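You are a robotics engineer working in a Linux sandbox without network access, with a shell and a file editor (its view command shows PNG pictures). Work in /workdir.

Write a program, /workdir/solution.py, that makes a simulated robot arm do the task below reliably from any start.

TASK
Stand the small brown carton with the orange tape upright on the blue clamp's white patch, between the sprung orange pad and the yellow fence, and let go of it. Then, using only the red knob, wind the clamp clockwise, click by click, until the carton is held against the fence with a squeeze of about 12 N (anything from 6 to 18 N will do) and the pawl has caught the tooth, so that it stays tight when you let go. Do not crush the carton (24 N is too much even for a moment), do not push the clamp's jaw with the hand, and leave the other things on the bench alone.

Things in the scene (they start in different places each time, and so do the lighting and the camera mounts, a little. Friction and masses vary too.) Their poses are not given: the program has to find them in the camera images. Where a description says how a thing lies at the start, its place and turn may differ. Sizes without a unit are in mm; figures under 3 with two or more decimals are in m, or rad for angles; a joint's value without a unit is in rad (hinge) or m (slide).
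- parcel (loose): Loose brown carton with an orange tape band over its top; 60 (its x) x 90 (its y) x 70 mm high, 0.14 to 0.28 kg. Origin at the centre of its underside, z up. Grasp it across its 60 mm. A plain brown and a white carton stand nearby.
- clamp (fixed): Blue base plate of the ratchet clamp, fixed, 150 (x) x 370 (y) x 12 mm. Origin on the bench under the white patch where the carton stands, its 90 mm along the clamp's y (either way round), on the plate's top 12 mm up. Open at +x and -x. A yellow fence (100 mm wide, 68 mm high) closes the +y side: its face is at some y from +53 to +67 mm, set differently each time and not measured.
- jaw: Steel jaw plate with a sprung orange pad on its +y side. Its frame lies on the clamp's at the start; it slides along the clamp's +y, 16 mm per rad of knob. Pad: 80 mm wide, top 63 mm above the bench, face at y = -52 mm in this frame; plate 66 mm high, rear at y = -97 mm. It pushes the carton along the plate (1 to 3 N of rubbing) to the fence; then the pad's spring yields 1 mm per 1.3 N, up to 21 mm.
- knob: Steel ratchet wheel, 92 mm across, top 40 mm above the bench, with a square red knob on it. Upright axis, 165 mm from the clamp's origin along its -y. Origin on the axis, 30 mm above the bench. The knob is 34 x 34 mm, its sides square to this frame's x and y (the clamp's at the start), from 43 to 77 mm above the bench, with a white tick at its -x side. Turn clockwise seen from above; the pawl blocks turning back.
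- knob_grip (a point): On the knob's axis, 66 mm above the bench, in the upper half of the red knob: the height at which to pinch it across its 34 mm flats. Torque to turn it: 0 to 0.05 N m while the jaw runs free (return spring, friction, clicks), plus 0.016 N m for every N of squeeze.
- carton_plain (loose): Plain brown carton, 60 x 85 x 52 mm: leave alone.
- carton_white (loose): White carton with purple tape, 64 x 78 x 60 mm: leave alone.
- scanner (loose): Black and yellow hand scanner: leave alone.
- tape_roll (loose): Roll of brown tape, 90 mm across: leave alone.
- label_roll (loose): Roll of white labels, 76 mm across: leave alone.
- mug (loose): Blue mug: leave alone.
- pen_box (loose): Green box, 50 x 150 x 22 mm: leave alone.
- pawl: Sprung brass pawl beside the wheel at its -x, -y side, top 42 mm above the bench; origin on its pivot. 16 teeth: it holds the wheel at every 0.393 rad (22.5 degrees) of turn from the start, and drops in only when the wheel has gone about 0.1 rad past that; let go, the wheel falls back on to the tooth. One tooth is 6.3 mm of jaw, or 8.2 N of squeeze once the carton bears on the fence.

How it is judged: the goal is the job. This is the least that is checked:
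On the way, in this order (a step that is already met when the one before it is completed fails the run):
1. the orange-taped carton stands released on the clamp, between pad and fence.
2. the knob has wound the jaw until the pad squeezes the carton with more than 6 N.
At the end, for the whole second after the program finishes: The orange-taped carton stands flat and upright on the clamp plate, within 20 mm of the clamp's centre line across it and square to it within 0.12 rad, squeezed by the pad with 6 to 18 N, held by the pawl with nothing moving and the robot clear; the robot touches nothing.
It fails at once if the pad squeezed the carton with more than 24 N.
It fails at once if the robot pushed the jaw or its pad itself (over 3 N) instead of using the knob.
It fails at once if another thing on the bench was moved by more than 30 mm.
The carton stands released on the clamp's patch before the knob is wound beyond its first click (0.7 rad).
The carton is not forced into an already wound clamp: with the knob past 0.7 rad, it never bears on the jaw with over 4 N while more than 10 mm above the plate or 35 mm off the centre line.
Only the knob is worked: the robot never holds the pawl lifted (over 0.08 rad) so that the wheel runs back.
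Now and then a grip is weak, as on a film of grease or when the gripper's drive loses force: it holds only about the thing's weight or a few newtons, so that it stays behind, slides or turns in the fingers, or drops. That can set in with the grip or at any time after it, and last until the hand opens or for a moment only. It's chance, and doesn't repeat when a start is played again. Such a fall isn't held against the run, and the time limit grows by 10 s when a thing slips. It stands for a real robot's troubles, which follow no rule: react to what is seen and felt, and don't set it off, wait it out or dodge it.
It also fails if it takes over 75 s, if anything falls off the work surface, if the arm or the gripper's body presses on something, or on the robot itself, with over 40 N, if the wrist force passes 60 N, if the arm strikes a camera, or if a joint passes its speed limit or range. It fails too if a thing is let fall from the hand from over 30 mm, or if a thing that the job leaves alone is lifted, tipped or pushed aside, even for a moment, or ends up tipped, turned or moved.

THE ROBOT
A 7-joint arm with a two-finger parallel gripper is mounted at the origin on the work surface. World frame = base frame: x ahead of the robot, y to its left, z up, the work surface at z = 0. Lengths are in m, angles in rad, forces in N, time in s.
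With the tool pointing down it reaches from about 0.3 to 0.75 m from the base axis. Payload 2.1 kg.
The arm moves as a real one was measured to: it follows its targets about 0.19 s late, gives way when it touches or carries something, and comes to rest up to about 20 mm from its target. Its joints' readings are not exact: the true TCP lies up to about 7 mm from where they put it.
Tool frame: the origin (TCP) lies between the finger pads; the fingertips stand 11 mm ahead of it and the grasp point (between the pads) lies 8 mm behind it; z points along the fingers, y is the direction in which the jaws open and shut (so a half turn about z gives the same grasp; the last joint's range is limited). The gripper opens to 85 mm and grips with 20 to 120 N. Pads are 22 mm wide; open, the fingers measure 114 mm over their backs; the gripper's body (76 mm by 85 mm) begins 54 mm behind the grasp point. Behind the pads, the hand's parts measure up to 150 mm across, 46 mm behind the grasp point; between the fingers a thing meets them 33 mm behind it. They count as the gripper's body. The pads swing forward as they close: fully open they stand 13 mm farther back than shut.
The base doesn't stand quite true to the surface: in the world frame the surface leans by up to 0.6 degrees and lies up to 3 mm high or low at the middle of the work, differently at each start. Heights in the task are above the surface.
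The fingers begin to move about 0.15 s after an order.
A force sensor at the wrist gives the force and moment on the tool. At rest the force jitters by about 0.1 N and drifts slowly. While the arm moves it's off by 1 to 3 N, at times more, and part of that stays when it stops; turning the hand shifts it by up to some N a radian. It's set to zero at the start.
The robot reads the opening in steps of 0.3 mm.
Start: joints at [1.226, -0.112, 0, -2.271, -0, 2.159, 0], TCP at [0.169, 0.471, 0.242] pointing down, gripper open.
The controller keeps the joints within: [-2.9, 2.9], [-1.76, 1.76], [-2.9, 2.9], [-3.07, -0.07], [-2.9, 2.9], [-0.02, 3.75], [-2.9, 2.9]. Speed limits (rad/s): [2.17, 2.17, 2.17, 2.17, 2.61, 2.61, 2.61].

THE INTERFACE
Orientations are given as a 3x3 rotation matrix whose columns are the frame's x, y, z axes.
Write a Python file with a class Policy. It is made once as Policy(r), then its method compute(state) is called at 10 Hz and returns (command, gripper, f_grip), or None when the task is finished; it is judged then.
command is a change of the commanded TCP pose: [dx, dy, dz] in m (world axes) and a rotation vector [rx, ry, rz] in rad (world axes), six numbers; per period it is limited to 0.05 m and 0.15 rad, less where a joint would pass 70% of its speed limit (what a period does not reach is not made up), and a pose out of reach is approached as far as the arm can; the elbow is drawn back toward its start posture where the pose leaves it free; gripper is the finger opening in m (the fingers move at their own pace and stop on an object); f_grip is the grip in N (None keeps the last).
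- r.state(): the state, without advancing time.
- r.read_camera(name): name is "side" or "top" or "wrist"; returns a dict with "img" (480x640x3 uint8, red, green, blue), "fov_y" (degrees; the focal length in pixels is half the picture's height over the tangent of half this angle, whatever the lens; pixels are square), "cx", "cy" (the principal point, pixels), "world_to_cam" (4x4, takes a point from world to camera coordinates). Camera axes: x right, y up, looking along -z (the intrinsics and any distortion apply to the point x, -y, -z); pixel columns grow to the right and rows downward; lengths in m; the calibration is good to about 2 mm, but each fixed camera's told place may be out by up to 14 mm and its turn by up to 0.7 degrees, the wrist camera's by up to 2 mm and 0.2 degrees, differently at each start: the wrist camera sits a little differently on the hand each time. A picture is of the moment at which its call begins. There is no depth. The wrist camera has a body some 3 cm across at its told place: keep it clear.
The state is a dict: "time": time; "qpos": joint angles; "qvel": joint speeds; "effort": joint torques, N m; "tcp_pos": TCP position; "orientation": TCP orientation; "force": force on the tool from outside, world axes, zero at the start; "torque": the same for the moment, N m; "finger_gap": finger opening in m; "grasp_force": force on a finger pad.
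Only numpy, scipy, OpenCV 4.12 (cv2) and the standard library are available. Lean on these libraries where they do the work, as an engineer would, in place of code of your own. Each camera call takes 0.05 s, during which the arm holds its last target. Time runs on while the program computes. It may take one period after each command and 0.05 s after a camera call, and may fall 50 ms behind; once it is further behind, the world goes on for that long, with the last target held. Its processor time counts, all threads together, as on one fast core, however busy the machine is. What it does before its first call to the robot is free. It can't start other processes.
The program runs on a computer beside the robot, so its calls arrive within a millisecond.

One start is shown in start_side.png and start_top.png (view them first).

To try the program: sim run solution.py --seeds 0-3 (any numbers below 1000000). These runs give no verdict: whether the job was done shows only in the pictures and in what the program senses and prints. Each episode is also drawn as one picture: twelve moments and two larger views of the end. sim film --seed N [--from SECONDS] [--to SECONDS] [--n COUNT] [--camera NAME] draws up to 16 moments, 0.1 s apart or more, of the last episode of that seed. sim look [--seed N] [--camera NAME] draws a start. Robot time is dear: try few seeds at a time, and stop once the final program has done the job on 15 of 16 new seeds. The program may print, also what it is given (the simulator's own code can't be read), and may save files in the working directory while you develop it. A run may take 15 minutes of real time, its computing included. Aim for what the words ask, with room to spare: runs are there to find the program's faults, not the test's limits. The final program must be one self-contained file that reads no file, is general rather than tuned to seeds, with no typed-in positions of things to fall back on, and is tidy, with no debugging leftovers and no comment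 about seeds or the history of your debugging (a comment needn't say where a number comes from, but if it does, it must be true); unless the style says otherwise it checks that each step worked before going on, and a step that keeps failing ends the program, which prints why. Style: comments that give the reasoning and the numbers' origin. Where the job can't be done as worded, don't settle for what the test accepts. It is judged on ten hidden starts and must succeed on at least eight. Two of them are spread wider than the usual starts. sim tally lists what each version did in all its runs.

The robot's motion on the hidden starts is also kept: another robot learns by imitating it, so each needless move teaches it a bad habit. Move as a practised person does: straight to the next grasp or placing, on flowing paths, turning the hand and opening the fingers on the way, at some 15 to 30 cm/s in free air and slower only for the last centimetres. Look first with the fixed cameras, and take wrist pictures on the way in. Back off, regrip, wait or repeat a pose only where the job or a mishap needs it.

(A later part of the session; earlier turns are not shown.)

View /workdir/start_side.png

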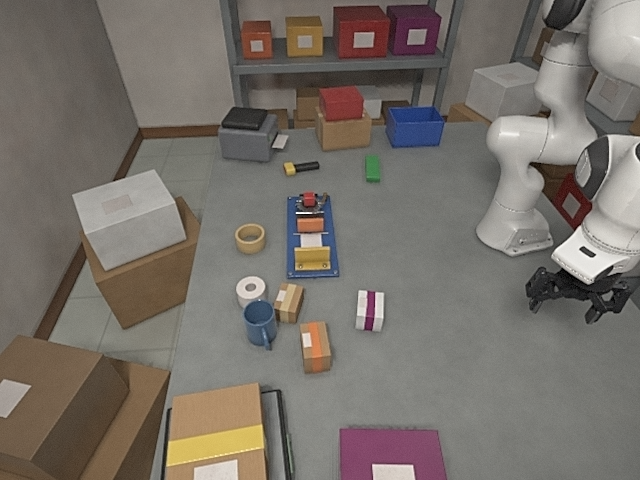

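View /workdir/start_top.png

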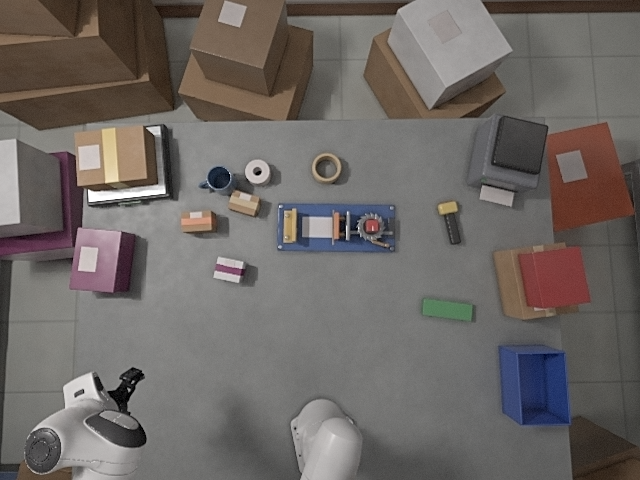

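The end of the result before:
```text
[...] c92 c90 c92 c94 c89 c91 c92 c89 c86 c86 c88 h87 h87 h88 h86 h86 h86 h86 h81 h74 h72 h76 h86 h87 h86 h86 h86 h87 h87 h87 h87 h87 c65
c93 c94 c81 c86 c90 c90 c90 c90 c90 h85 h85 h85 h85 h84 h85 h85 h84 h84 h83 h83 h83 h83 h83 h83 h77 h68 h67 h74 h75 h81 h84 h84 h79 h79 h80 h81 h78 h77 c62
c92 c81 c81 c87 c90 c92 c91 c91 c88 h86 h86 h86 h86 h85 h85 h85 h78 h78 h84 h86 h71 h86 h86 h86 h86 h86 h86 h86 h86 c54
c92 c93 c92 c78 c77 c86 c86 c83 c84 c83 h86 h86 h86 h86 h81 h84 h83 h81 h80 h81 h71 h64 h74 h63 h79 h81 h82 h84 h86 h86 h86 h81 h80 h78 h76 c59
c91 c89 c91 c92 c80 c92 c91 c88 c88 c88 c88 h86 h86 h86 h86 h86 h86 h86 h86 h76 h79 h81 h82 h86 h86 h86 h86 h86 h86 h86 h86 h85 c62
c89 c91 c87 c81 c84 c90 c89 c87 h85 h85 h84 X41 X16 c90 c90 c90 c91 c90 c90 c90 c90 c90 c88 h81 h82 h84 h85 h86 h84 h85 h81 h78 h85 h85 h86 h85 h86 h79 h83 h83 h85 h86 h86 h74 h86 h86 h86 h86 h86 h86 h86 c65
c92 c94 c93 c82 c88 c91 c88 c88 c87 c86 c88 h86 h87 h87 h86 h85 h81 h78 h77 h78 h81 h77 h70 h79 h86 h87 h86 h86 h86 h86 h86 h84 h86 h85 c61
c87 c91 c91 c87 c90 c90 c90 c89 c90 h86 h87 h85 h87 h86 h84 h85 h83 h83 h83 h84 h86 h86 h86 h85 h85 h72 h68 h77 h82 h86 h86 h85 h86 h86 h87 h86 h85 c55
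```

```bash
cd /workdir; sed -n '335,960p' solution.py | cut -c1-130 | head -330
```

```bash
cd /workdir; sed -n '665,960p' solution.py; grep -n "def \|^class " solution.py | awk '{print $3}' | sort | uniq -d
```

```text

            def jacobian(z):
                r = miss + slope @ (z - start)
                return np.vstack([slope / np.hypot(1, r / stray)[:, None] ** 3 / self.NOISE, unit])

            z = least_squares(residual, z, jacobian, method="lm", max_nfev=15).x
        matched = (abs(miss + slope @ (z - start)) < 2.5).sum()
        if matched < max(least, 0.5 * expected):
            return False
        J = jacobian(z)
        self.value = self.value + root @ z
        self.covariance = root @ np.linalg.inv(J.T @ J) @ root.T
        self.fits += 1
        return True


def best_pose(view, model, guesses, least_score):
    """The guess that matches the picture best, shifted to its best place; None if none is good enough."""
    best = None
    for guess in guesses:
        shift, score = view.match(model(guess), 0.012)
        if score > least_score:
            best, least_score = np.r_[guess[:3] + shift, guess[3:]], score
    return best


def find_clamp(view):
    """The clamp's parameters, from a blue patch of about its plate's size tried both ways round."""
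    def masks(hue, saturation):
        return [cv2.morphologyEx(((hue > 200) & (hue < 250) & (saturation > least)).astype(np.uint8),
                                 cv2.MORPH_CLOSE, np.ones((5, 5))) for least in (0.12, 0.2, 0.3)]

    guesses = [np.r_[apply(offset(*centre, 0, turn), np.array([0, 0.06, 0])), wrap(turn), 0, 0,
                     np.mean(FENCE_RANGE), 0]       # the origin is 60 mm from the plate's middle
               for centre, width, length, yaw in view.blobs(PLATE_TOP, masks)
               if 0.12 < width < 0.19 and 0.3 < length < 0.42 for turn in (yaw, yaw + np.pi)]
    return best_pose(view, clamp_model, guesses, 0.3)


def find_carton(view, floor=0.0):
    """The pose of the carton standing at this height, from an orange patch of about its tape's size."""
    def masks(hue, saturation):     # the tape's hue is 14 to 21 degrees, the card's 26 to 32
        return [(hue > 6) & (hue < most) & (saturation > 0.22) for most in (19, 22, 25)]

    guesses = [np.r_[centre, floor, wrap(yaw + turn, np.pi), 0, 0]
               for centre, width, length, yaw in view.blobs(floor + CARTON_HEIGHT, masks)
               if 0.01 < width < 0.05 and 0.06 < length < 0.14 for turn in (-0.1, 0, 0.1)]
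    return best_pose(view, carton_model, guesses, 0.35)


def find_mugs(view):
    """The centres of blue patches of the mug's size. The mug is the one neighbour taller than the carton."""
    def masks(hue, saturation):     # the opening takes the handle off
        blue = ((hue > 190) & (hue < 230) & (saturation > 0.15)).astype(np.uint8)
        return [cv2.morphologyEx(cv2.morphologyEx(blue, cv2.MORPH_CLOSE, np.ones((5, 5))), cv2.MORPH_OPEN,
                                 cv2.getStructuringElement(cv2.MORPH_ELLIPSE, (19, 19)))]

    return [centre for centre, width, length, _ in view.blobs(MUG_HEIGHT / 2, masks) if width > 0.06 and length < 0.14]


# ---------------------------------------------------------------------------------------- motion

class Arm:
    """Moves the hand along a sum of smooth strokes, which may overlap to round corners or amend a goal.

    Friction and load leave the arm short of its target. What a model of its lag does not explain
    is taken as such an error and added to the command as a trim, except on axes held by a contact.
    """

    DELAY, LAG = 0.14, 0.105        # dead time and time constant, fitted to moves in free air
    MOST_TRIM = np.array([0.03, 0.03, 0.03, 0.2, 0.08, 0.08])

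    def __init__(self, state):
        self.pose = np.zeros(6)
        self.sense(state)
        self.start, self.goal, self.sent = self.pose.copy(), self.pose.copy(), self.pose.copy()
        self.strokes = []           # (start time, duration, change)
        self.orders = []            # (time, change sent)
        self.trim = np.zeros(6)
        self.trimmed = ALL

    def sense(self, state):
        self.time = state["time"]
        self.frame = np.eye(4)
        self.frame[:3, :3] = np.asarray(state["orientation"]) @ HAND_IN_TOOL
        self.frame[:3, 3] = state["tcp_pos"]
        self.pose = pose_of(self.frame, self.pose[3])

    def move(self, axes, goal, duration, delay=0.0):
        """Add a stroke that takes these axes to the goal pose's values."""
        change = np.zeros(6)
        change[axes] = goal[axes] - self.goal[axes]
        self.goal += change
        self.strokes.append((self.time + delay, duration, change))

    def move_axis(self, axis, value, duration, delay=0.0):
        self.move(axis, np.full(6, value), duration, delay)

    def travel_time(self, goal):
        return max(0.5, np.linalg.norm(goal[XY] - self.goal[XY]) / SPEED, abs(goal[3] - self.goal[3]) / TURN_RATE)

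    def reference(self, time):
        return self.start + sum(change * (1 - np.cos(np.pi * np.clip((time - begin) / duration, 0, 1))) / 2
                                for begin, duration, change in self.strokes)

    def halt(self, axes=ALL):
        """Drop what is left of the strokes on these axes."""
        self.start[axes] = self.goal[axes] = self.reference(self.time)[axes]
        for _, _, change in self.strokes:
            change[axes] = 0

    def command(self):
        pending = sum(change * np.exp(-max(self.time - time - self.DELAY, 0) / self.LAG)
                      for time, change in self.orders[-12:])
        error = self.sent - pending - self.pose
        # At speed the error is mostly the lag model's own, which must not be carried into the stop.
        velocity = (self.reference(self.time) - self.reference(self.time - 0.3))[:3] / 0.3
        speed = np.full(6, np.linalg.norm(velocity[XY]))
        speed[Z] = np.linalg.norm(velocity)
        gain = 0.7 / (1 + (speed / 0.03) ** 2)
        self.trim[self.trimmed] += (gain * (error - self.trim))[self.trimmed]
        self.trim = np.clip(self.trim, -self.MOST_TRIM, self.MOST_TRIM)
        change = self.reference(self.time + 0.1) + self.trim - self.sent
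        # Kept inside the controller's limits per period, so that self.sent stays its true target.
        change[:3] /= max(1, np.linalg.norm(change[:3]) / 0.049)
        change[3:] /= max(1, np.linalg.norm(change[3:]) / 0.145)
        turn = frame(self.sent + change)[:3, :3] @ frame(self.sent)[:3, :3].T
        self.sent = self.sent + change
        self.orders.append((self.time, change))
        return np.r_[change[:3], Rotation.from_matrix(turn).as_rotvec()]


# ------------------------------------------------------------------------------------------ task

class Policy:
    """The job is written as generators: each yield lets one control period pass."""

    # How far a fixed thing may seem to move between wrist pictures, as the joint readings' errors change.
    DRIFT = (0.002, 0.002, 0.0015, 0.006, 0.002, 0.002)

    def __init__(self, r):
        self.robot = r
        self.arm = Arm(r.state())
        self.home = self.arm.pose.copy()
        self.opening, self.grip_force = WIDE_OPEN, CARTON_FORCE
        self.held = None            # the carton's estimate in the hand's frame, while it is held
        self.grip_centre = 0.0      # where the wrist camera sees the middle between the fingers, across them
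        self.tooth = None           # the tooth to wind to
        self.knob_angle = 0.0       # as the hand last had it
        self.readings = []          # (angle, torque) while winding
        self.picture_time = 0.0
        self.steps = self.job()

    def compute(self, state):
        self.sense(state)
        try:
            next(self.steps)
        except StopIteration:
            return None
        except Failure as why:
            print(f"Stopped at {self.arm.time:.1f} s: {why}")
            return None
        return self.arm.command(), self.opening, self.grip_force

    def sense(self, state):
        self.arm.sense(state)
        self.gap, self.pad_force = state["finger_gap"], state["grasp_force"]
        self.force, self.twist = np.asarray(state["force"]), state["torque"] @ self.arm.frame[:3, 2]

    def look(self, camera="wrist"):
        self.sense(self.robot.state())
        self.hand_in_picture, self.picture_time = self.arm.frame, self.arm.time
        view = View(self.robot.read_camera(camera), finger_boxes(self.arm.frame, self.gap))
        self.sense(self.robot.state())
        return view

    def wait(self, seconds, until=lambda: False):
        """Let time pass until the condition holds; returns whether it does."""
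        end = self.arm.time + seconds
        while not until() and self.arm.time < end - 0.01:
            yield
        return until()

    def job(self):
        self.survey()
        yield from self.persist(self.load_carton, self.find_carton_again)
        yield from self.persist(self.wind_clamp, self.find_knob_again)

    def persist(self, step, recover):
        for tries_left in reversed(range(TRIES)):
            try:
                return (yield from step())
            except Mishap as what:
                print(f"At {self.arm.time:.1f} s: {what}")
                if not tries_left:
                    raise Failure(f"{what}, and {TRIES} tries are used up") from what
            yield from recover()

    # Seeing

    def survey(self):
        """Find the clamp, the carton and the mug from above, or from the side if that fails."""
        for camera in ("top", "side"):
            view = self.look(camera)
            clamp, carton = find_clamp(view), find_carton(view)
            if clamp is not None and carton is not None:
                break
        else:
            raise Failure(f"the fixed cameras do not show the {'clamp' if clamp is None else 'carton'}")
        self.clamp = Estimate(clamp_model, clamp, (0.015, 0.015, 0.005, 0.03, 0.008, 0.008, 0.005, 0.005))
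        self.adopt_carton(carton, view)
        self.surveyed = self.carton.value[XY].copy()
        self.mugs = find_mugs(view)

    def adopt_carton(self, pose, view):
        """Start a new estimate of the carton, as loose as a fixed camera's told place."""
        sharpened = Estimate(carton_model, pose, (0.005, 0.005, 0.001, 0.1, 0.001, 0.001))
        sharpened.update(view)
        self.carton = Estimate(carton_model, sharpened.value, (0.02, 0.02, 0.006, 0.06, 0.008, 0.008))

    def see(self, thing, view, search):
        """Refine a fixed thing's estimate. The first fit searches for it and needs a good part of it in sight."""
        if not thing.fits:
            return thing.update(view, search, least=55)
        thing.loosen(self.DRIFT)
        return thing.update(view)

    def see_clamp(self, view, carton_frame):
        view.screens.append(carton_boxes(carton_frame)[0])
        return self.see(self.clamp, view, 0.02)

    def see_held(self, view):
        """Follow the carton in the fingers, where a weak grip may let it slide or swing."""
        if self.gap < CARTON_WIDTH - 0.008:
            self.held = None
            raise Mishap("the carton slipped out of the fingers")
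        self.held.loosen((0.0005, 0.001, 0.002, 0.003, 0.002, 0.015))
        if self.held.update(view):
            return
        guesses = [pose_of(frame([0, 0, -slide, 0, 0, swing]) @ self.held.frame)
                   for slide in np.arange(0, 0.031, 0.006) for swing in (-0.3, -0.15, 0, 0.15, 0.3)]
        best = max(guesses, key=lambda guess: view.match(self.held.model(guess))[1])
        moved = Estimate(self.held.model, best, (0.002, 0.006, 0.006, 0.02, 0.01, 0.1))
        if moved.update(view):
            self.held = moved

    # Moving

    def hand_pose(self, T):
        return pose_of(T, self.arm.goal[3])

    def close_in(self, goal, watch, gate, tolerance, what, delay=0.0):
        """Travel to above goal(), which watch() keeps up to date and confirms, sinking to the gate height over it.

        Returns as soon as the hand is near the gate and lined up (across, along, yaw) to go on down.
        """
        arm, target = self.arm, goal()
        if np.linalg.norm(arm.pose[XY] - target[XY]) < 0.01:    # already round the thing: no need to rise
            gate = np.clip(arm.goal[2] - target[2], 0, gate)
        duration = arm.travel_time(target)
        arrival = arm.time + delay + duration
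        arm.move(LEVEL, target, duration, delay)
        sink = min(duration, 0.4 + 8 * abs(arm.goal[2] - target[2] - gate)) + 0.3
        arm.move_axis(Z, target[2] + gate, sink, arrival + 0.4 - sink - arm.time)
        confirmed = False
        while arm.time < arrival + 3.0:
            yield
            # A picture stretches the period to 0.15 s, and the hand may turn only 0.15 rad in one.
            turning = abs(arm.reference(arm.time + 0.15)[3] - arm.reference(arm.time)[3]) > 0.13
            if turning and arm.time < self.picture_time + 0.3:
                continue
            confirmed = watch()
            target, left = goal(), max(arrival - arm.time, 0.35)
            arm.move(LEVEL, target, left)
            arm.move_axis(Z, target[2] + gate, left)
            miss = pose_of(np.linalg.inv(frame(target)) @ arm.frame)
            if confirmed and (abs(miss[[0, 1, 3]]) < tolerance).all() and miss[2] < gate + 0.03:
                return
        raise Mishap(f"could not {'line up with' if confirmed else 'see'} {what}")

    def straddle(self, goal, watch, what):
        """Lower the open fingers round a thing, feeling for anything in their way."""
        arm, unloaded = self.arm, self.force[2]
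        duration = 0.35 + 6 * abs(arm.pose[2] - goal()[2])
        end = arm.time + duration
        arm.move(Z, goal(), duration)
        while arm.time < end + 1.5:
            yield
            if self.force[2] - unloaded > 8:
                arm.halt()
                arm.move_axis(Z, arm.pose[2] + 0.04, 0.5)
                yield from self.wait(0.7)
                raise Mishap(f"the fingers met something above {what}")
            if arm.time < end - 0.2:
                watch()
                arm.move(ALL, goal(), 0.35)
            # What is left of the way is covered before the fingers meet.
            elif (arm.pose[2] - arm.goal[2] < 0.005
                  and np.linalg.norm(arm.pose[XY] - arm.goal[XY]) < (0.003 if arm.time < end + 0.6 else 0.006)):
                return
        raise Mishap(f"the hand did not get down to {what}")

    def grip(self, width, force, what):
        self.opening, self.grip_force = 0.0, force
        yield from self.wait(1.5, lambda: self.gap < width + 0.005)
        self.arm.trimmed = []
        firm = yield from self.wait(0.4, lambda: self.pad_force > 0.6 * force)
        if abs(self.gap - width) > 0.004:
            raise Mishap(f"the fingers closed to {1000 * self.gap:.0f} mm on {what}")
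        if not firm:
            raise Mishap(f"the grip on {what} is weak")

    def let_go(self, opening):
        self.opening, self.held = opening, None
        if not (yield from self.wait(2.0, lambda: self.gap > opening - 0.012)):
            raise Failure("the fingers do not open")
        self.arm.trimmed = ALL

    def rise(self, height):
        if self.arm.goal[2] < height:
            duration = 0.35 + 4 * (height - self.arm.goal[2])
            self.arm.move_axis(Z, height, duration)
            yield from self.wait(duration)

    # The carton

    def carton_grasp(self):
        """The grasp as a frame on the carton."""
        # Of the two ways round, take the one that turns the hand least, here and then to the clamp.
        # The last joint stands at about bearing - yaw - pi/2 and must stay inside its 2.9 rad.
```

```text
        bearing = np.arctan2(self.carton.value[1], self.carton.value[0])
        turn = min((turn for turn in np.pi * np.arange(-2, 3)
                    if abs(bearing - self.carton.value[3] - turn - np.pi / 2) < 2.65),
                   key=lambda turn: sum(abs(self.carton.value[3] + turn - yaw)
                                        for yaw in (self.arm.pose[3], self.clamp.value[3])))
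        along, height = 0.0, CARTON_GRIP_HEIGHT
        for mug in self.mugs:
            # The knuckles, 150 mm across and some 40 mm thick, come down to about the mug's rim.
            mug = apply(np.linalg.inv(self.carton.frame), np.r_[mug, 0])[:2]
            if np.linalg.norm(np.maximum(abs(mug) - (0.075, 0.02), 0)) < MUG_RADIUS + 0.005:
                along, height = -np.clip(mug[1], -0.015, 0.015), CARTON_GRIP_HEIGHT + 0.009
        return offset(y=along, z=height, yaw=turn)

    def carry_height(self):
        start, way = self.carton.value[XY], self.clamp.value[XY] - self.carton.value[XY]
        for mug in self.mugs:
            nearest = start + way * np.clip((mug - start) @ way / (way @ way + 1e-9), 0, 1)
            if np.linalg.norm(mug - nearest) < MUG_RADIUS + 0.07:   # the carton's corners reach out 54 mm
                return MUG_HEIGHT + 0.02
        return CARRY_HEIGHT

    def load_carton(self):
        if self.held is None:
            if self.carton_in_place():      # it may have slipped out just where it belongs
                self.arm.move_axis(Z, self.over_carton(), 0.5)
                return
            yield from self.pick_carton()
        yield from self.lift_carton()
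        yield from self.place_carton()

    def over_carton(self):
        """The TCP height at which the fingertips clear the standing carton."""
        return self.carton.value[2] + CARTON_HEIGHT + FINGERTIP + 0.007

    def pick_carton(self):
        arm, grasp = self.arm, self.carton_grasp()

        def goal():
            return self.hand_pose(self.carton.frame @ grasp @ offset(x=-self.grip_centre))

        def watch():
            if np.linalg.norm(arm.pose[XY] - self.carton.value[XY]) < 0.13:     # in the camera's field
                self.see(self.carton, self.look(), 0.04)
            return self.carton.fits >= 2

        self.opening = CARTON_OPENING
        gate = CARTON_HEIGHT + FINGERTIP + 0.005 - grasp[2, 3]
        yield from self.close_in(goal, watch, gate, (0.004, 0.008, 0.06), "the carton")
        if self.surveyed is not None:
            # The fixed camera is out by much the same for everything it saw.
            shift, self.surveyed = self.carton.value[XY] - self.surveyed, None
            self.clamp.value[XY] += shift
            self.mugs = [mug + shift for mug in self.mugs]
        yield from self.straddle(goal, watch, "the carton")
        yield from self.grip(CARTON_WIDTH, CARTON_FORCE, "the carton")
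        # The fingers have centred and squared the carton, and it looks alike either way round.
        _, along, up, *_ = pose_of(np.linalg.inv(arm.frame) @ self.carton.frame)
        self.held = Estimate(lambda pose: carton_boxes(self.hand_in_picture @ frame(pose)),
                             (self.grip_centre, along, up, 0, 0, 0), (0.002, 0.002, 0.002, 0.015, 0.015, 0.015))
        self.picked_at, self.picked_depth = arm.pose.copy(), up

    def slid(self):
        return self.picked_depth - self.held.value[2]

    def set_back_if_sliding(self):
        """Only a new grip mends a weak one, so a sliding carton goes back while its place is still below."""
        arm = self.arm
        if self.slid() > 0.007 and np.linalg.norm(arm.pose[XY] - self.picked_at[XY]) < 0.012:
            arm.halt()
            duration = 0.3 + 6 * max(arm.goal[2] - self.picked_at[2] - self.slid(), 0)
            arm.move(ALL, self.picked_at + self.slid() * UP, duration)
            unloaded = self.force[2]
            yield from self.wait(duration + 0.2, lambda: self.force[2] - unloaded > 8)
            self.held = None
            raise Mishap("the carton slid in the fingers")

    def lift_carton(self):
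        """Start the lift, and return once the carton is seen to come along."""
        arm, start, end = self.arm, self.arm.pose[2], self.arm.time + 2.0
        height = self.carry_height() - self.held.value[2]
        arm.trimmed = ALL
        arm.move_axis(Z, height, 0.8)
        while arm.pose[2] < min(start + 0.012, height - 0.01):
            if arm.time > end:
                raise Failure("the carton cannot be lifted")
            yield
            self.see_held(self.look())
            yield from self.set_back_if_sliding()

    def place_carton(self):
        arm = self.arm

        def goal():
            # Toward the middle of the slot, but wholly on the patch, which is 4 mm longer at each end.
            along = min((PAD_FACE + self.clamp.value[FENCE]) / 2, 0.003)
            return self.hand_pose(self.clamp.frame @ offset(y=along, z=PLATE_TOP) @ np.linalg.inv(self.held.frame))

        def watch():
            view = self.look()
            self.see_held(view)
            if np.linalg.norm(arm.pose[XY] - self.clamp.value[XY]) < 0.2:
                self.see_clamp(view, self.hand_in_picture @ self.held.frame)
            return self.clamp.fits >= 2

        # The slot leaves at least 7 mm at each end of the carton.
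        gate = FENCE_TOP + 0.008 - PLATE_TOP
        for _ in self.close_in(goal, watch, gate, (0.006, 0.0035, 0.04), "the clamp", 0.05):
            yield from self.set_back_if_sliding()
            yield
        # Aim a little into the plate, so that the slow end of the stroke is felt to land.
        hanging, end, press = self.force[2], arm.time + 0.95, 0.003 * UP
        arm.move(Z, goal() - press, end - arm.time)
        while self.force[2] - hanging < 4:
            if arm.time < end - 0.2:
                watch()
                arm.move(ALL, goal() - press, 0.35)
            elif arm.pose[2] < goal()[2] - 0.004 or arm.time > end + 1.0:
                break       # it is down, but slides in the fingers instead of bearing on them
            elif arm.time > end:
                arm.move(Z, arm.goal - press / 2, 0.2)
            yield
        arm.halt()
        if arm.pose[2] > goal()[2] + 0.015:
            raise Mishap("the carton landed on the pad or the fence")
        arm.trimmed = []
        self.grip_centre = np.clip(apply(self.held.frame, np.array([0, 0, CARTON_GRIP_HEIGHT]))[0], -0.004, 0.004)
        self.carton = Estimate(carton_model, pose_of(arm.frame @ self.held.frame),
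                               (0.003, 0.003, 0.003, 0.03, 0.01, 0.01))
        yield from self.let_go(WIDE_OPEN)
        arm.move_axis(Z, self.over_carton(), 0.5)
        for _ in range(2):
            yield
            view = self.look()
            self.carton.update(view, 0.008)
            self.see_clamp(view, self.carton.frame)
            if self.carton_in_place():
                return
        raise Mishap("the carton does not stand square on the patch")

    def carton_in_place(self):
        """Whether the wrist camera has seen it upright on the patch, well inside the 20 mm and 0.12 rad allowed."""
        x, y, z, yaw, *lean = pose_of(np.linalg.inv(self.clamp.frame) @ self.carton.frame)
        return (self.carton.fits and self.clamp.fits and abs(x) < 0.012 and abs(y) < 0.022
                and abs(z - PLATE_TOP) < 0.006 and abs(wrap(yaw, np.pi)) < 0.08 and np.hypot(*lean) < 0.06)

    def find_carton_again(self):
        """After a mishap: unless the carton is still held, open the hand and see where the carton now stands."""
        arm = self.arm
        arm.halt()
        if self.held is not None:
            return
        yield from self.let_go(CARTON_OPENING if self.opening < CARTON_OPENING else self.opening)
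        # It often stands where it stood, between the fingers.
        yield
        again = Estimate(carton_model, self.carton.value, (0.006, 0.006, 0.003, 0.08, 0.01, 0.01))
        if again.update(self.look(), 0.012, least=55):
            self.carton = again
            across, along, _, yaw, *_ = pose_of(np.linalg.inv(again.frame) @ arm.frame)
            if np.hypot(across, along) > 0.008 or abs(wrap(yaw, np.pi)) > 0.1:
                yield from self.rise(self.over_carton() + 0.01)
            return
        yield from self.rise(0.15)
        if self.spot_carton(("wrist", "side", "top")):
            return
        # The hand itself may hide it: draw up and back toward the start, clear of the fixed cameras' view.
        aside = arm.goal + (self.home - arm.goal) * [0.6, 0.6, 1, 0, 1, 1]
        duration = arm.travel_time(aside)
        arm.move(ALL, aside, duration)
        yield from self.wait(duration)
        if not self.spot_carton(("top", "side", "wrist")):
            raise Failure("the carton is nowhere to be seen standing upright")

    def spot_carton(self, cameras):
        for camera in cameras:
            view = self.look(camera)
            pose = find_carton(view)
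            if pose is not None:
                x, y, _ = apply(np.linalg.inv(self.clamp.frame), pose[:3])
                pose[2] = self.clamp.value[2] + PLATE_TOP * (abs(x) < 0.075 and -0.1 < y < 0.12)
                self.adopt_carton(pose, view)
                if camera == "wrist":
                    self.see(self.carton, view, 0.012)
                return True
        return False

    # The knob

    def wind_clamp(self):
        if self.tooth is None or self.clamp.value[KNOB] < (self.tooth - 0.5) * TOOTH:
            yield from self.take_knob()
            yield from self.turn_knob()
            yield from self.find_knob_again()
            if self.clamp.value[KNOB] < (self.tooth - 0.5) * TOOTH:
                raise Mishap("the wheel ran back when it was let go")
        yield from self.rise(self.over_carton() + 0.02)
        tooth = round(self.clamp.value[KNOB] / TOOTH)
        print(f"Done: the pawl holds tooth {tooth}, a squeeze of about "
              f"{(tooth * TOOTH - self.touch()) * SQUEEZE_PER_RAD:.1f} N.")

    def take_knob(self):
        arm = self.arm

        def goal():
            knob = self.clamp.frame @ offset(y=KNOB_Y, z=KNOB_GRIP_HEIGHT, yaw=-self.clamp.value[KNOB])
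            return self.hand_pose(knob @ offset(x=-self.grip_centre))

        def watch():
            if np.linalg.norm(arm.pose[XY] - self.carton.value[XY]) > CARTON_LENGTH / 2:
                self.opening = KNOB_OPENING
            return self.see_clamp(self.look(), self.carton.frame)

        # The delay lets the fingertips rise above the pad and the jaw before they pass them.
        gate = KNOB_TOP + FINGERTIP + 0.003 - KNOB_GRIP_HEIGHT
        yield from self.close_in(goal, watch, gate, (0.005, 0.008, 0.06), "the knob", 0.15)
        yield from self.straddle(goal, watch, "the knob")
        self.idle_force, self.idle_twist, self.unwound_yaw = self.force, self.twist, self.clamp.value[3]
        yield from self.grip(KNOB_WIDTH, KNOB_FORCE, "the knob")
        yield
        self.knob_gap = self.gap

    def seen_touch(self):
        """The knob's angle at which the carton meets the fence, by where the fence was seen."""
        return (np.clip(self.clamp.value[FENCE], *FENCE_RANGE) - PAD_FACE - CARTON_LENGTH) / JAW_PER_RAD

    def felt_squeeze(self):
        """The angles read from about the touch on, and the squeeze that the torque tells at each.

        The torque reading has an offset of its own while the knob is gripped, so it is taken relative
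        to the stretch before the touch, when the pad bears only the carton's rubbing (1 to 3 N).
        """
        angle, torque = np.reshape(self.readings, (-1, 2)).T
        late = angle > self.seen_touch() - 0.05
        sliding = ~late & (angle > self.seen_touch() - 0.05 - 1.5 * TOOTH)
        if not sliding.any():
            return angle[:0], torque[:0]
        return angle[late], (torque[late] - np.median(torque[sliding])) / JAW_PER_RAD + 2.0

    def touch(self):
        """The angle of the touch by sight and feel together; feel counts for more with every reading."""
        angle, squeeze = self.felt_squeeze()
        felt = (angle - squeeze / SQUEEZE_PER_RAD)[squeeze > 5]
        if len(felt) == 0:
            return self.seen_touch()
        return self.seen_touch() + (np.median(felt) - self.seen_touch()) * len(felt) / (len(felt) + 4)

    def turn_knob(self):
        """Wind on through the clicks, slowing toward just past the tooth that gives nearest to 12 N."""
        arm, rate, end = self.arm, 0.0, self.arm.time + 10.0
        arm.trimmed = YAW
        while arm.time < end:
            ordered = self.unwound_yaw - arm.goal[3]
            # A tooth can no longer be chosen once the hand is bound for the click after it.
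            self.tooth = max(round((self.touch() + SQUEEZE / SQUEEZE_PER_RAD) / TOOTH), int(ordered / TOOTH))
            top = self.tooth * TOOTH + PAST_TOOTH
            left = max(top - ordered, 0)
            rate = min(rate + 0.2, 0.9, np.sqrt(1.6 * left), left / 0.1)
            arm.move_axis(YAW, arm.goal[3] - 0.1 * rate, 0.1)
            # The knob's axis is fixed, so the hand gives way to any load beyond the sensor's error.
            load = self.force - self.idle_force
            arm.trim[:3] += 0.00025 * load * max(0, 1 - 1.5 / (np.linalg.norm(load) + 1e-9))
            yield
            self.knob_angle = self.unwound_yaw - arm.pose[3]
            # A square knob cannot turn in the fingers without prising them apart.
            if abs(self.gap - self.knob_gap) > 0.001:
                raise Mishap("the knob slipped in the fingers")
            self.readings.append((self.knob_angle, self.twist - self.idle_twist))
            squeeze = self.felt_squeeze()[1][-2:]
            if len(squeeze) and squeeze.mean() > MOST_SQUEEZE:
                self.tooth = int((self.knob_angle - PAST_TOOTH) / TOOTH)    # enough: settle for the last click
                return
            if self.readings[-1][1] > MOST_TORQUE:
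                raise Failure("the knob is far too stiff")
            if self.knob_angle > top - 0.015:
                if len(squeeze) and squeeze.mean() < 5:
                    raise Failure("no squeeze is felt where the carton should bear on the fence")
                return
        raise Mishap("the knob does not turn")

    def find_knob_again(self):
        """Let go of the knob, and see on which tooth the wheel rests."""
        self.arm.halt()
        yield from self.let_go(max(self.opening, KNOB_OPENING))
        # It has fallen back from where the hand had it. A square looks the same every four teeth.
        highest = int(self.knob_angle / TOOTH + 0.5)
        for _ in range(TRIES):
            view = self.look()
            view.screens.append(self.carton.boxes[0])
            guesses = [np.r_[self.clamp.value[:KNOB], tooth * TOOTH] for tooth in range(max(highest - 3, 0), highest + 1)]
            best = best_pose(view, clamp_model, guesses, 0.3)
            if best is not None:
                seen = Estimate(clamp_model, best, (0.004, 0.004, 0.003, 0.02, 0.005, 0.005, 1e-5, 0.03))
                if seen.update(view):
                    self.clamp = seen
                    return
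            yield
        raise Failure("the wrist camera does not show where the knob rests")

__init__(self,
goal():
masks(hue,
sense(self,
watch():
```

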